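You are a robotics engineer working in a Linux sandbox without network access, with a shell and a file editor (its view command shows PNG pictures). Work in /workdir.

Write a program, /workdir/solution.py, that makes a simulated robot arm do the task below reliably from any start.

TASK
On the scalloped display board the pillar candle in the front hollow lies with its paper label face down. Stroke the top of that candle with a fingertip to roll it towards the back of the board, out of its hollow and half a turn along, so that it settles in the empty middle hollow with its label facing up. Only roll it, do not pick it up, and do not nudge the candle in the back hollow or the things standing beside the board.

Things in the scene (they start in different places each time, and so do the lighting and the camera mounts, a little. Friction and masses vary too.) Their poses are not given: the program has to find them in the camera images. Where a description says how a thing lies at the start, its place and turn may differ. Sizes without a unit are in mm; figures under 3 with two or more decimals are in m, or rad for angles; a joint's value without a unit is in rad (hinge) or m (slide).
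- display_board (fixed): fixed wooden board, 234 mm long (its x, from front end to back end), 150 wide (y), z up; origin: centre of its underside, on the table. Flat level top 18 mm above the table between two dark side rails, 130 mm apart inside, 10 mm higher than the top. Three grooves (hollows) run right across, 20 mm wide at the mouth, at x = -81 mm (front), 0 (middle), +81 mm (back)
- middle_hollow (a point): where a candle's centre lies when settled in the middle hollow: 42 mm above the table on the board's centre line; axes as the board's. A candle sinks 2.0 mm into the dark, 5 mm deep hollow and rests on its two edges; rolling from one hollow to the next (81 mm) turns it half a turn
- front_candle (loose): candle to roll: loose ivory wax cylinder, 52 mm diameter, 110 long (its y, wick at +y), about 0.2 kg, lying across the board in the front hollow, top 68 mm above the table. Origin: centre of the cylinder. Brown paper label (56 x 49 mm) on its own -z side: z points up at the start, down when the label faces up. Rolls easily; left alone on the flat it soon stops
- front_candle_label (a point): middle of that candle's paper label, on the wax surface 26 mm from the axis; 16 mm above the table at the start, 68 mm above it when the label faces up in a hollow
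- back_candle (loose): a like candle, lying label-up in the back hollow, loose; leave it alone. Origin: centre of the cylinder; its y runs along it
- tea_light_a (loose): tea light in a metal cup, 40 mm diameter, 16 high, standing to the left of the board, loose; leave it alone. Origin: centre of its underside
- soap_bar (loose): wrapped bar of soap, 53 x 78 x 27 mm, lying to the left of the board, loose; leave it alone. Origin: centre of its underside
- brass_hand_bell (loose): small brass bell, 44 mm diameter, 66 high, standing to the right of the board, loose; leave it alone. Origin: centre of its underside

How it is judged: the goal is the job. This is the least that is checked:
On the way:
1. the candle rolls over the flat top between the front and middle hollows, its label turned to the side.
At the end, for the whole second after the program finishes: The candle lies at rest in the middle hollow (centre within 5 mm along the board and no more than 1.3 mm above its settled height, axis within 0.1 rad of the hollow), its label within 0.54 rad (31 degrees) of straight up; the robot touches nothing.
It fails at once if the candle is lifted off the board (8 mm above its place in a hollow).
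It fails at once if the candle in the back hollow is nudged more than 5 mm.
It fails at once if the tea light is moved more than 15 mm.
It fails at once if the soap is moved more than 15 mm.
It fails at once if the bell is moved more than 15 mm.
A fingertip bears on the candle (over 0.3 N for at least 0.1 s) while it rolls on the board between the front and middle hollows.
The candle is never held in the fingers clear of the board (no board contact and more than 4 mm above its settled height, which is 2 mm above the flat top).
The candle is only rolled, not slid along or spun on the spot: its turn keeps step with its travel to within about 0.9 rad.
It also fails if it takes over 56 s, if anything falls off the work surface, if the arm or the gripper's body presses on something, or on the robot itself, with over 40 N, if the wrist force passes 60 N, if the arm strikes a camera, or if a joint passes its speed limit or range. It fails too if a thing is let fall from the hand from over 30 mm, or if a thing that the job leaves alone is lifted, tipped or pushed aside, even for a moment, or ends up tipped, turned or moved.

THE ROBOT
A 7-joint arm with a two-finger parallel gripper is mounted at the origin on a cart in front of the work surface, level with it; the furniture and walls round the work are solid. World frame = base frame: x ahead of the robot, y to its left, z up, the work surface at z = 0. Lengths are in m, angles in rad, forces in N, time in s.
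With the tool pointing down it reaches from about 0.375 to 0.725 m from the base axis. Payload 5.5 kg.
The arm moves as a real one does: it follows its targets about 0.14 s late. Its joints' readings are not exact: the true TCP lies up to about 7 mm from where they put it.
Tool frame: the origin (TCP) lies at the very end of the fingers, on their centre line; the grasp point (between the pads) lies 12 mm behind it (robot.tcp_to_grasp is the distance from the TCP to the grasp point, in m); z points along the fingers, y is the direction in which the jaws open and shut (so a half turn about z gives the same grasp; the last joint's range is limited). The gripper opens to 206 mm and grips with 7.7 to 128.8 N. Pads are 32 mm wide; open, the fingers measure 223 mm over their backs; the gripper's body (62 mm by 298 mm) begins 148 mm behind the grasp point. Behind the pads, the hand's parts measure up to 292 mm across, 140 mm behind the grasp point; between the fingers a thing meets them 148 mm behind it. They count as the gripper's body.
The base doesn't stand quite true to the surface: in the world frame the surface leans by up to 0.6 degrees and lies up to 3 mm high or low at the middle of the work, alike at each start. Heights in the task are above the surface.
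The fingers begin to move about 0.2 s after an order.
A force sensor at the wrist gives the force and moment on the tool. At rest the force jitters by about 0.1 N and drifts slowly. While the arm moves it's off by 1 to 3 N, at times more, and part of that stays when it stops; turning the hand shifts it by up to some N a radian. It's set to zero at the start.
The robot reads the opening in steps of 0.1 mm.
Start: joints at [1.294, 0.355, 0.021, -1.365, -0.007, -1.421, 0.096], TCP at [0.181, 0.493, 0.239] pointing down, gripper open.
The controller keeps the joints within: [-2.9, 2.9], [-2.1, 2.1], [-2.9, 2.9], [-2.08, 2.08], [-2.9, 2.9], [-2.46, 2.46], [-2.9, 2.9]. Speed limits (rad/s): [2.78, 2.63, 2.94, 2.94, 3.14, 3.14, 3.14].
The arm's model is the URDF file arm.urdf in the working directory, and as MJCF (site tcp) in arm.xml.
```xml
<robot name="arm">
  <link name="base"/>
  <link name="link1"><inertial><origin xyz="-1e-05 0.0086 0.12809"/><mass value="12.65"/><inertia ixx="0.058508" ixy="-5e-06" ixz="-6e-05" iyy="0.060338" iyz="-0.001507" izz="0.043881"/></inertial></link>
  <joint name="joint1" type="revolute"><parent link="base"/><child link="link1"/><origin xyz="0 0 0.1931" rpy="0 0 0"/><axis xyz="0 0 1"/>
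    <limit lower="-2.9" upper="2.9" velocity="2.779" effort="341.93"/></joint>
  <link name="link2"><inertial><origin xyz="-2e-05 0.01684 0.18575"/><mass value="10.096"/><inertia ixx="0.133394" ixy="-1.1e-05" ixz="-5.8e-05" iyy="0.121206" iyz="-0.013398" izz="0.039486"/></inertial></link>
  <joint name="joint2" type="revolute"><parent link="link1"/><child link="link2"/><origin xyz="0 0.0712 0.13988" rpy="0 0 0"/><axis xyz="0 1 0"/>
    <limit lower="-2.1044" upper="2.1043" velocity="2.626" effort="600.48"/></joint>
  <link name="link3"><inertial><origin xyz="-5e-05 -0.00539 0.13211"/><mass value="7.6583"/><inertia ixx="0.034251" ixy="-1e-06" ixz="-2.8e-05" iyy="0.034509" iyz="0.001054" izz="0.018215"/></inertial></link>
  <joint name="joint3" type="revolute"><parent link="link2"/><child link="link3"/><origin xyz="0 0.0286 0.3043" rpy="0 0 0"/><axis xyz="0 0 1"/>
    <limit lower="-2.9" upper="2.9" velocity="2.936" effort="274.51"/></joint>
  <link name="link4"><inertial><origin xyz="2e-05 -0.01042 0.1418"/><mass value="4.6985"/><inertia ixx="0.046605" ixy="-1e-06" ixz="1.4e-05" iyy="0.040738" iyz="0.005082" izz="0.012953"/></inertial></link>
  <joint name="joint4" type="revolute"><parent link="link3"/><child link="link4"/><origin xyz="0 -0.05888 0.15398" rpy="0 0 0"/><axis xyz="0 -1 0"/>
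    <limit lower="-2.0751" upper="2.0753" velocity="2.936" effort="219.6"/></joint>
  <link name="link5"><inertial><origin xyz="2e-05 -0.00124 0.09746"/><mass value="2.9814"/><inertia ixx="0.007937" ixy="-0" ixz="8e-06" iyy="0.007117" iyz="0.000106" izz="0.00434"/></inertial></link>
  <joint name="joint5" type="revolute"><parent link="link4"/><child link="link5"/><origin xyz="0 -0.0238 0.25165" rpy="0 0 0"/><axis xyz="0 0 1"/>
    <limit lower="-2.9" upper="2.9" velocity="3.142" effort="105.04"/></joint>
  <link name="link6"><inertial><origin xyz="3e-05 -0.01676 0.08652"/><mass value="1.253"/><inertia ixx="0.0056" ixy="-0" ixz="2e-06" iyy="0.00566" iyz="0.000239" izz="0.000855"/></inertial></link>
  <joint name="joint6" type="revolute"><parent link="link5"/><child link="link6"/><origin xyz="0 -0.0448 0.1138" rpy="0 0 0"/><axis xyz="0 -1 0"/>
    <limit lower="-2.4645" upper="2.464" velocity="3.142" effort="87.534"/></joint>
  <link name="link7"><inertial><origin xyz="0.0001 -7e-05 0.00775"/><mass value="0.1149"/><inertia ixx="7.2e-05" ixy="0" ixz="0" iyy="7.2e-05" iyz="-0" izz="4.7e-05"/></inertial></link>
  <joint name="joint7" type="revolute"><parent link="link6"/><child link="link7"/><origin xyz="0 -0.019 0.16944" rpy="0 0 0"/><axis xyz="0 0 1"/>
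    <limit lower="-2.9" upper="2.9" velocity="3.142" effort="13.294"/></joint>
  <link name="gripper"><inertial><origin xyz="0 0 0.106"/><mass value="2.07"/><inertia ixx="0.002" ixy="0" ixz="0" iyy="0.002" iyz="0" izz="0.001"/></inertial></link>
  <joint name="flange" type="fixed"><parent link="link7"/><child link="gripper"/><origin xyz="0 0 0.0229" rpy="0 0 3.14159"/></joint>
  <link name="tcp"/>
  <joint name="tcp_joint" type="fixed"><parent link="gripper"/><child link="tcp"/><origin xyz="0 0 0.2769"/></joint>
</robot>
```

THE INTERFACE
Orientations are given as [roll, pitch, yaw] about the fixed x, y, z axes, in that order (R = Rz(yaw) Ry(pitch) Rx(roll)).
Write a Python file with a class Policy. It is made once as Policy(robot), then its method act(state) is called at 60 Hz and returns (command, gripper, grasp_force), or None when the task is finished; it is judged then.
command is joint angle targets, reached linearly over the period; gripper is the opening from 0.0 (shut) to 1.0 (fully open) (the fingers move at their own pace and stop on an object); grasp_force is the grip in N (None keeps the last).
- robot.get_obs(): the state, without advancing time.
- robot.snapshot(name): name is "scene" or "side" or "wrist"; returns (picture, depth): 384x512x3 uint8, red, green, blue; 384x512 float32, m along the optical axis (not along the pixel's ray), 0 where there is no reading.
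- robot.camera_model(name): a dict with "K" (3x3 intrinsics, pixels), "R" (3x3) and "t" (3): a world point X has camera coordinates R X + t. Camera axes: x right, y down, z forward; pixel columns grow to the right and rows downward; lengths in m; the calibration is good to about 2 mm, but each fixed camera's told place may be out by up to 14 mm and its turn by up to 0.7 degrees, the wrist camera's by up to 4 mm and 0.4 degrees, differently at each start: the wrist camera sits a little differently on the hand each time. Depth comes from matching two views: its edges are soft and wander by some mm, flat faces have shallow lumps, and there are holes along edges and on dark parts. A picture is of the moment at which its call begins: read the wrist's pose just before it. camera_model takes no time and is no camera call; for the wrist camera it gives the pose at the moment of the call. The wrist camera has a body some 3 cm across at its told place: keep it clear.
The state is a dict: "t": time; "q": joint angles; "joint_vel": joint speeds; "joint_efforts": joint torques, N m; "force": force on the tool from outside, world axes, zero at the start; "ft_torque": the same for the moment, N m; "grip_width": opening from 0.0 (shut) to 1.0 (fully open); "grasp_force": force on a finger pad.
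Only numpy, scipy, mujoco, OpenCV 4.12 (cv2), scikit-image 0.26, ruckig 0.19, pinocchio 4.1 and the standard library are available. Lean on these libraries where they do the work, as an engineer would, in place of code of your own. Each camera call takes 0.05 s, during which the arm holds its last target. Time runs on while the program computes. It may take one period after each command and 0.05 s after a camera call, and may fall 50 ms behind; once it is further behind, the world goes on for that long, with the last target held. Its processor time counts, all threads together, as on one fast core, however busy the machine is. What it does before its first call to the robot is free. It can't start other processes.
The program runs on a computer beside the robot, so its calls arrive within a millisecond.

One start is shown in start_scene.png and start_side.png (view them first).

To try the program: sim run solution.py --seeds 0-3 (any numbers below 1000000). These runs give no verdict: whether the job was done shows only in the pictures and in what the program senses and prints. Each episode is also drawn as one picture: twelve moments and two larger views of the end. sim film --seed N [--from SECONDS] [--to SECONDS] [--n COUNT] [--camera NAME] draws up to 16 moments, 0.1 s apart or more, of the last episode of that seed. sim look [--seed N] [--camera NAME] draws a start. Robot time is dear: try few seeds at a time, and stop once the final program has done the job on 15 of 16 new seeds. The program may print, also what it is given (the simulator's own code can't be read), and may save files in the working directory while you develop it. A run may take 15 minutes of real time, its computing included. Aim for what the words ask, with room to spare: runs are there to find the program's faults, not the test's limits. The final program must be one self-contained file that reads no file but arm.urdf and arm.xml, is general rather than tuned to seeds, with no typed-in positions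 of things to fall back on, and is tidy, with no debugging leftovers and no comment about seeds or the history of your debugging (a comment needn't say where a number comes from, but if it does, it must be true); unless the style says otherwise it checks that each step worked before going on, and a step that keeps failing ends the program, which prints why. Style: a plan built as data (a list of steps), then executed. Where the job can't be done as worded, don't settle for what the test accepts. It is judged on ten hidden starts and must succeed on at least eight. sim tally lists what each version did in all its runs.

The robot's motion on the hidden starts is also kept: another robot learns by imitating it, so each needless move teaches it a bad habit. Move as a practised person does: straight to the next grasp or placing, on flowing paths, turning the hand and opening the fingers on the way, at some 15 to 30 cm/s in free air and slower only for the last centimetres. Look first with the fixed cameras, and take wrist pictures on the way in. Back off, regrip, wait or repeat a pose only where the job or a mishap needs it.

View /workdir/start_scene.png

View /workdir/start_side.png

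```bash
cd /workdir; ls -la; cat arm.xml; sim --help; sim run --help; nproc
```

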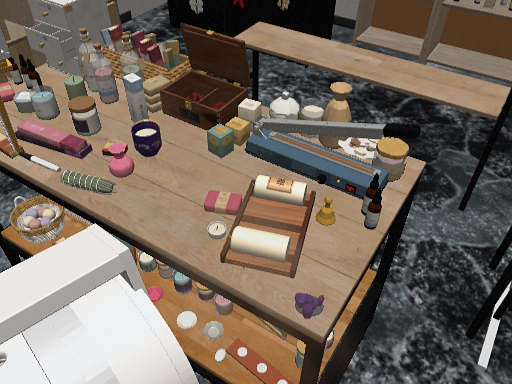

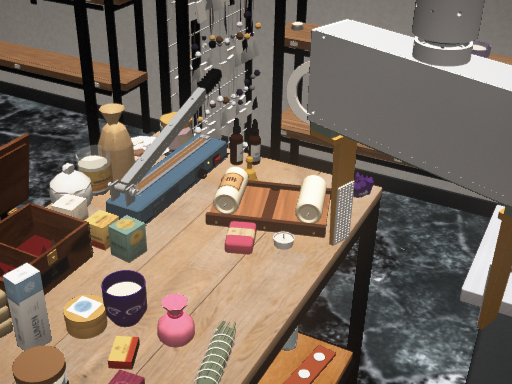

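```text
total 676
drwxr-xr-x  3 agent agent   4096 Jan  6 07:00 .
drwxr-xr-x 23 root  root    4096 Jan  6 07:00 ..
-rw-r--r--  1 agent agent   3490 Jan  1  1970 arm.urdf
-rw-r--r--  1 agent agent   2423 Jan  1  1970 arm.xml
drwxr-xr-x  2 agent agent   4096 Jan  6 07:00 pics
-rw-r--r--  1 agent agent 351255 Jan  1  1970 start_scene.png
-rw-r--r--  1 agent agent 318191 Jan  1  1970 start_side.png
<mujoco model="arm">
  <compiler angle="radian" eulerseq="XYZ"/>
  <worldbody>
    <body name="link1" pos="0 0 0.1931" euler="0 0 0">
      <joint name="joint1" axis="0 0 1" range="-2.9 2.9" armature="19.3"/>
      <inertial pos="-1e-05 0.0086 0.12809" mass="12.65" fullinertia="0.058508 0.060338 0.043881 -5e-06 -6e-05 -0.001507"/>
      <body name="link2" pos="0 0.0712 0.13988" euler="0 0 0">
        <joint name="joint2" axis="0 1 0" range="-2.1044 2.1043" armature="34.1"/>
        <inertial pos="-2e-05 0.01684 0.18575" mass="10.096" fullinertia="0.133394 0.121206 0.039486 -1.1e-05 -5.8e-05 -0.013398"/>
        <body name="link3" pos="0 0.0286 0.3043" euler="0 0 0">
          <joint name="joint3" axis="0 0 1" range="-2.9 2.9" armature="11.2"/>
          <inertial pos="-5e-05 -0.00539 0.13211" mass="7.6583" fullinertia="0.034251 0.034509 0.018215 -1e-06 -2.8e-05 0.001054"/>
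          <body name="link4" pos="0 -0.05888 0.15398" euler="0 0 0">
            <joint name="joint4" axis="0 -1 0" range="-2.0751 2.0753" armature="10.8"/>
            <inertial pos="2e-05 -0.01042 0.1418" mass="4.6985" fullinertia="0.046605 0.040738 0.012953 -1e-06 1.4e-05 0.005082"/>
            <body name="link5" pos="0 -0.0238 0.25165" euler="0 0 0">
              <joint name="joint5" axis="0 0 1" range="-2.9 2.9" armature="1.38"/>
              <inertial pos="2e-05 -0.00124 0.09746" mass="2.9814" fullinertia="0.007937 0.007117 0.00434 -0 8e-06 0.000106"/>
              <body name="link6" pos="0 -0.0448 0.1138" euler="0 0 0">
                <joint name="joint6" axis="0 -1 0" range="-2.4645 2.464" armature="0.976"/>
                <inertial pos="3e-05 -0.01676 0.08652" mass="1.253" fullinertia="0.0056 0.00566 0.000855 -0 2e-06 0.000239"/>
                <body name="link7" pos="0 -0.019 0.16944" euler="0 0 0">
                  <joint name="joint7" axis="0 0 1" range="-2.9 2.9" armature="0.0776"/>
                  <inertial pos="0.0001 -7e-05 0.00775" mass="0.1149" fullinertia="7.2e-05 7.2e-05 4.7e-05 0 0 -0"/>
                  <body name="gripper" pos="0 0 0.0229" euler="0 0 3.14159">
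                    <inertial pos="0 0 0.106" mass="2.07" diaginertia="0.002 0.002 0.001"/>
                    <site name="tcp" pos="0 0 0.2769"/>
                  </body>
                </body>
              </body>
            </body>
          </body>
        </body>
      </body>
    </body>
  </worldbody>
</mujoco>usage: sim [-h] {run,look,film,tally} ...

positional arguments:
  {run,look,film,tally}

options:
  -h, --help            show this help message and exit
usage: sim run [-h] [--seeds SEEDS] [--film] program

positional arguments:
  program

options:
  -h, --help     show this help message and exit
  --seeds SEEDS
  --film
4
```

```bash
cd /workdir; mkdir -p data; cat > probe.py <<'E'
import numpy as np, pickle, time
class Policy:
    def __init__(s, robot):
        s.r=robot
    def act(s, st):
        d={'st':st}
        for n in ('scene','side','wrist'):
            d[n]=(s.r.camera_model(n),)+tuple(s.r.snapshot(n))
        print(st, [a for a in dir(s.r) if a[0]!='_'], s.r.tcp_to_grasp)
        for n in ('scene','side','wrist'): print(n,d[n][0])
        pickle.dump(d,open('data/p_%d.pkl'%(time.time_ns()//1000),'wb'))
        return None
E
sim run probe.py --seeds 0-5 | head -150; ls data pics; sim look --help; sim film --help
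```

```text
seed 0: ran (1.45 s)
  peaks (forces smoothed over 0.04 s; joint_speed as a share of its limit): {'wrist_N': 0.05, 'joint_speed': 0.0}
  printed:
    {'t': 0.0, 'q': array([ 1.29349826,  0.3551777 ,  0.02126458, -1.36592855, -0.0073324 ,
           -1.42150529,  0.09550464]), 'joint_vel': array([-0.00086539, -0.00045372, -0.0007143 , -0.00048887,  0.0002346 ,
            0.0016691 ,  0.00028863]), 'joint_efforts': array([-8.95487666e-02, -6.49206245e+01, -3.71806312e+00,  2.87482036e+01,
           -2.14815983e+00, -4.11851320e-02,  4.22618470e-03]), 'force': array([0., 0., 0.]), 'ft_torque': array([-0.00213448, -0.00138066, -0.0032106 ]), 'grasp_force': 0.0, 'grip_width': 1.0000389105058365} ['IKError', 'camera_model', 'get_obs', 'snapshot', 'tcp_to_grasp'] 0.0115
    scene {'K': array([[453.6758778 ,   0.        , 253.50109354],
           [  0.        , 453.6758778 , 199.72407577],
           [  0.        ,   0.        ,   1.        ]]), 'R': array([[ 0.55238658, -0.83273505, -0.03770148],
           [-0.5936343 , -0.3612244 , -0.71910726],
           [ 0.58520712,  0.41960609, -0.6938756 ]]), 't': array([-0.17134058,  0.41318358,  0.60188296])}
    side {'K': array([[694.66355557,   0.        , 248.42180972],
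           [  0.        , 694.66355557, 196.40996825],
           [  0.        ,   0.        ,   1.        ]]), 'R': array([[-0.88860107, -0.45852668, -0.01189216],
           [-0.22813824,  0.46431537, -0.85578279],
           [ 0.39792095, -0.75773644, -0.51719861]]), 't': array([0.55377266, 0.0912366 , 1.25560211])}
    wrist {'K': array([[339.94963639,   0.        , 255.04826115],
           [  0.        , 339.94963639, 198.44731916],
           [  0.        ,   0.        ,   1.        ]]), 'R': array([[ 9.38493313e-01, -3.45296719e-01, -6.90792426e-04],
           [-3.36124169e-01, -9.14017350e-01,  2.27140545e-01],
           [-7.90622813e-02, -2.12937691e-01, -9.73861743e-01]]), 't': array([0.0103417 , 0.48169389, 0.61948047])}
seed 1: ran (1.45 s)
  peaks (forces smoothed over 0.04 s; joint_speed as a share of its limit): {'wrist_N': 0.05, 'joint_speed': 0.0}
  printed:
    {'t': 0.0, 'q': array([ 1.29350136,  0.35518053,  0.02126027, -1.36593163, -0.00733152,
           -1.42149711,  0.09549853]), 'joint_vel': array([-0.00074064, -0.0001369 ,  0.00091328,  0.00024914,  0.00034168,
            0.00102156,  0.00053304]), 'joint_efforts': array([-8.89424430e-02, -6.49161128e+01, -3.71589422e+00,  2.87535742e+01,
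           -2.14414093e+00, -3.94523527e-02,  4.15554482e-03]), 'force': array([0., 0., 0.]), 'ft_torque': array([ 0.00316825, -0.00724882,  0.00214464]), 'grasp_force': 0.0, 'grip_width': 1.0000389105058365} ['IKError', 'camera_model', 'get_obs', 'snapshot', 'tcp_to_grasp'] 0.0115
    scene {'K': array([[453.6758778 ,   0.        , 253.50109354],
           [  0.        , 453.6758778 , 199.72407577],
           [  0.        ,   0.        ,   1.        ]]), 'R': array([[ 0.56699914, -0.8236246 , -0.01242988],
           [-0.56813834, -0.38010216, -0.7298912 ],
           [ 0.59643172,  0.42090957, -0.68345031]]), 't': array([-0.18091099,  0.43198279,  0.57119101])}
    side {'K': array([[694.66355557,   0.        , 248.42180972],
           [  0.        , 694.66355557, 196.40996825],
           [  0.        ,   0.        ,   1.        ]]), 'R': array([[-0.8978955 , -0.44017267, -0.00562999],
           [-0.22888798,  0.47775022, -0.84815389],
           [ 0.3760239 , -0.76026492, -0.52972   ]]), 't': array([0.54585658, 0.09270429, 1.27714901])}
    wrist {'K': array([[339.94963639,   0.        , 255.04826115],
           [  0.        , 339.94963639, 198.44731916],
           [  0.        ,   0.        ,   1.        ]]), 'R': array([[ 9.38493313e-01, -3.45296719e-01, -6.90792426e-04],
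           [-3.36124169e-01, -9.14017350e-01,  2.27140545e-01],
           [-7.90622813e-02, -2.12937691e-01, -9.73861743e-01]]), 't': array([0.01034588, 0.48169434, 0.61948043])}
seed 2: ran (1.45 s)
  peaks (forces smoothed over 0.04 s; joint_speed as a share of its limit): {'wrist_N': 0.05, 'joint_speed': 0.0}
  printed:
    {'t': 0.0, 'q': array([ 1.29350552,  0.35518064,  0.02126225, -1.36592884, -0.00733489,
           -1.42149463,  0.09550059]), 'joint_vel': array([ 0.00051949,  0.00020347,  0.00050345, -0.00111079,  0.00023637,
            0.00058628,  0.00026933]), 'joint_efforts': array([-8.96301580e-02, -6.49202540e+01, -3.72263720e+00,  2.87481544e+01,
           -2.14692382e+00, -4.08789346e-02, -6.53849003e-04]), 'force': array([0., 0., 0.]), 'ft_torque': array([ 0.00079791,  0.00416277, -0.0022672 ]), 'grasp_force': 0.0, 'grip_width': 1.0000389105058365} ['IKError', 'camera_model', 'get_obs', 'snapshot', 'tcp_to_grasp'] 0.0115
    scene {'K': array([[453.6758778 ,   0.        , 253.50109354],
           [  0.        , 453.6758778 , 199.72407577],
           [  0.        ,   0.        ,   1.        ]]), 'R': array([[ 0.56828212, -0.82276738, -0.01045284],
           [-0.57398212, -0.38728089, -0.72149709],
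           [ 0.58957609,  0.41601364, -0.69233857]]), 't': array([-0.17882602,  0.407454  ,  0.60216593])}
    side {'K': array([[694.66355557,   0.        , 248.42180972],
           [  0.        , 694.66355557, 196.40996825],
           [  0.        ,   0.        ,   1.        ]]), 'R': array([[-0.88541521, -0.4637938 , -0.03058117],
           [-0.22079141,  0.47757886, -0.85039378],
           [ 0.40901229, -0.74619953, -0.52525728]]), 't': array([0.59825194, 0.09302383, 1.25142884])}
    wrist {'K': array([[339.94963639,   0.        , 255.04826115],
           [  0.        , 339.94963639, 198.44731916],
           [  0.        ,   0.        ,   1.        ]]), 'R': array([[ 9.38493313e-01, -3.45296719e-01, -6.90792426e-04],
           [-3.36124169e-01, -9.14017350e-01,  2.27140545e-01],
           [-7.90622813e-02, -2.12937691e-01, -9.73861743e-01]]), 't': array([0.01035143, 0.48169282, 0.6194795 ])}
seed 3: ran (1.45 s)
  peaks (forces smoothed over 0.04 s; joint_speed as a share of its limit): {'wrist_N': 0.05, 'joint_speed': 0.0}
  printed:
    {'t': 0.0, 'q': array([ 1.29350252,  0.35518008,  0.02125917, -1.36592919, -0.00732736,
           -1.42149874,  0.09550156]), 'joint_vel': array([ 7.41901723e-05,  3.71836955e-04, -1.76139841e-04, -9.12167240e-04,
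           -1.76933575e-04, -1.45044566e-04,  1.58084660e-04]), 'joint_efforts': array([-8.50496845e-02, -6.49183274e+01, -3.72028173e+00,  2.87440341e+01,
           -2.14704112e+00, -3.82602753e-02,  5.09713986e-03]), 'force': array([0., 0., 0.]), 'ft_torque': array([-0.00210861, -0.00293135, -0.00448254]), 'grasp_force': 0.0, 'grip_width': 1.0000389105058365} ['IKError', 'camera_model', 'get_obs', 'snapshot', 'tcp_to_grasp'] 0.0115
    scene {'K': array([[453.6758778 ,   0.        , 253.50109354],
           [  0.        , 453.6758778 , 199.72407577],
           [  0.        ,   0.        ,   1.        ]]), 'R': array([[ 0.60456943, -0.79638462,  0.01635046],
           [-0.5413321 , -0.4258331 , -0.72500051],
           [ 0.58434182,  0.42946211, -0.68855423]]), 't': array([-0.18751823,  0.41721161,  0.59311762])}
    side {'K': array([[694.66355557,   0.        , 248.42180972],
           [  0.        , 694.66355557, 196.40996825],
           [  0.        ,   0.        ,   1.        ]]), 'R': array([[-0.86947889, -0.49339115,  0.0239087 ],
           [-0.27570665,  0.4445655 , -0.85226015],
           [ 0.40986863, -0.74761399, -0.52257154]]), 't': array([0.56933806, 0.12589381, 1.26140772])}
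    wrist {'K': array([[339.94963639,   0.        , 255.04826115],
           [  0.        , 339.94963639, 198.44731916],
           [  0.        ,   0.        ,   1.        ]]), 'R': array([[ 9.38493313e-01, -3.45296719e-01, -6.90792426e-04],
           [-3.36124169e-01, -9.14017350e-01,  2.27140545e-01],
           [-7.90622813e-02, -2.12937691e-01, -9.73861743e-01]]), 't': array([0.01034453, 0.48169455, 0.61948059])}
seed 4: ran (1.45 s)
  peaks (forces smoothed over 0.04 s; joint_speed as a share of its limit): {'wrist_N': 0.05, 'joint_speed': 0.0}
  printed:
    {'t': 0.0, 'q': array([ 1.29350208,  0.35518066,  0.02126138, -1.36592671, -0.00733088,
           -1.42149895,  0.09549485]), 'joint_vel': array([-0.00025895, -0.00047924, -0.00039943, -0.00028767,  0.00015025,
            0.00020313,  0.00015587]), 'joint_efforts': array([-8.80110837e-02, -6.49239053e+01, -3.72193042e+00,  2.87489817e+01,
           -2.14909351e+00, -3.49394746e-02, -1.74678913e-03]), 'force': array([0., 0., 0.]), 'ft_torque': array([ 0.00832595, -0.00598005,  0.00894112]), 'grasp_force': 0.0, 'grip_width': 1.0000389105058365} ['IKError', 'camera_model', 'get_obs', 'snapshot', 'tcp_to_grasp'] 0.0115
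    scene {'K': array([[453.6758778 ,   0.        , 253.50109354],
           [  0.        , 453.6758778 , 199.72407577],
           [  0.        ,   0.        ,   1.        ]]), 'R': array([[ 0.55943674, -0.82886019, -0.0046183 ],
           [-0.59247991, -0.39598365, -0.70154437],
           [ 0.57965343,  0.39520594, -0.71261081]]), 't': array([-0.17563995,  0.42612734,  0.60892526])}
    side {'K': array([[694.66355557,   0.        , 248.42180972],
           [  0.        , 694.66355557, 196.40996825],
           [  0.        ,   0.        ,   1.        ]]), 'R': array([[-0.87503514, -0.48352744,  0.02268733],
           [-0.26749272,  0.44395309, -0.85519197],
           [ 0.40343667, -0.75439172, -0.51781463]]), 't': array([0.56441709, 0.13770867, 1.26419106])}
    wrist {'K': array([[339.94963639,   0.        , 255.04826115],
           [  0.        , 339.94963639, 198.44731916],
           [  0.        ,   0.        ,   1.        ]]), 'R': array([[ 9.38493313e-01, -3.45296719e-01, -6.90792426e-04],
           [-3.36124169e-01, -9.14017350e-01,  2.27140545e-01],
           [-7.90622813e-02, -2.12937691e-01, -9.73861743e-01]]), 't': array([0.01034583, 0.48169452, 0.61948051])}
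seed 5: ran (1.45 s)
  peaks (forces smoothed over 0.04 s; joint_speed as a share of its limit): {'wrist_N': 0.05, 'joint_speed': 0.0}
  printed:
    {'t': 0.0, 'q': array([ 1.29350275,  0.35517738,  0.02126058, -1.36593391, -0.00733029,
           -1.42150283,  0.09549392]), 'joint_vel': array([-0.00043073, -0.00085661,  0.00025163, -0.00050216,  0.0001991 ,
           -0.00070192, -0.00033874]), 'joint_efforts': array([-8.61292970e-02, -6.49250011e+01, -3.71779545e+00,  2.87419574e+01,
           -2.14990764e+00, -4.19993889e-02,  6.06730988e-03]), 'force': array([0., 0., 0.]), 'ft_torque': array([-0.00070364,  0.00188342,  0.00301914]), 'grasp_force': 0.0, 'grip_width': 1.0000389105058365} ['IKError', 'camera_model', 'get_obs', 'snapshot', 'tcp_to_grasp'] 0.0115
    scene {'K': array([[453.6758778 ,   0.        , 253.50109354],
           [  0.        , 453.6758778 , 199.72407577],
           [  0.        ,   0.        ,   1.        ]]), 'R': array([[ 0.54973742, -0.83519611, -0.0153694 ],
           [-0.56927378, -0.36111196, -0.738597  ],
           [ 0.61132327,  0.41478381, -0.673972  ]]), 't': array([-0.16501813,  0.44384306,  0.56738763])}
    side {'K': array([[694.66355557,   0.        , 248.42180972],
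           [  0.        , 694.66355557, 196.40996825],
           [  0.        ,   0.        ,   1.        ]]), 'R': array([[-0.8928354 , -0.44974101, -0.02404112],
           [-0.22305588,  0.48792654, -0.84390388],
           [ 0.39126849, -0.74810475, -0.53595546]]), 't': array([0.5727741 , 0.0749334 , 1.25095337])}
    wrist {'K': array([[339.94963639,   0.        , 255.04826115],
           [  0.        , 339.94963639, 198.44731916],
           [  0.        ,   0.        ,   1.        ]]), 'R': array([[ 9.38493313e-01, -3.45296719e-01, -6.90792426e-04],
           [-3.36124169e-01, -9.14017350e-01,  2.27140545e-01],
           [-7.90622813e-02, -2.12937691e-01, -9.73861743e-01]]), 't': array([0.01034875, 0.48169273, 0.6194796 ])}
6 run
data:
p_1799218825616175.pkl
p_1799218825616845.pkl
p_1799218825643275.pkl
p_1799218825684340.pkl
p_1799218828183443.pkl
p_1799218828285490.pkl

pics:
usage: sim look [-h] [--seed SEED] [--camera CAMERA]

options:
  -h, --help       show this help message and exit
  --seed SEED
  --camera CAMERA
usage: sim film [-h] [--seed SEED] [--from START] [--to STOP] [--n N]
                [--camera CAMERA]

options:
  -h, --help       show this help message and exit
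  --seed SEED
  --from START
  --to STOP
  --n N
  --camera CAMERA
```

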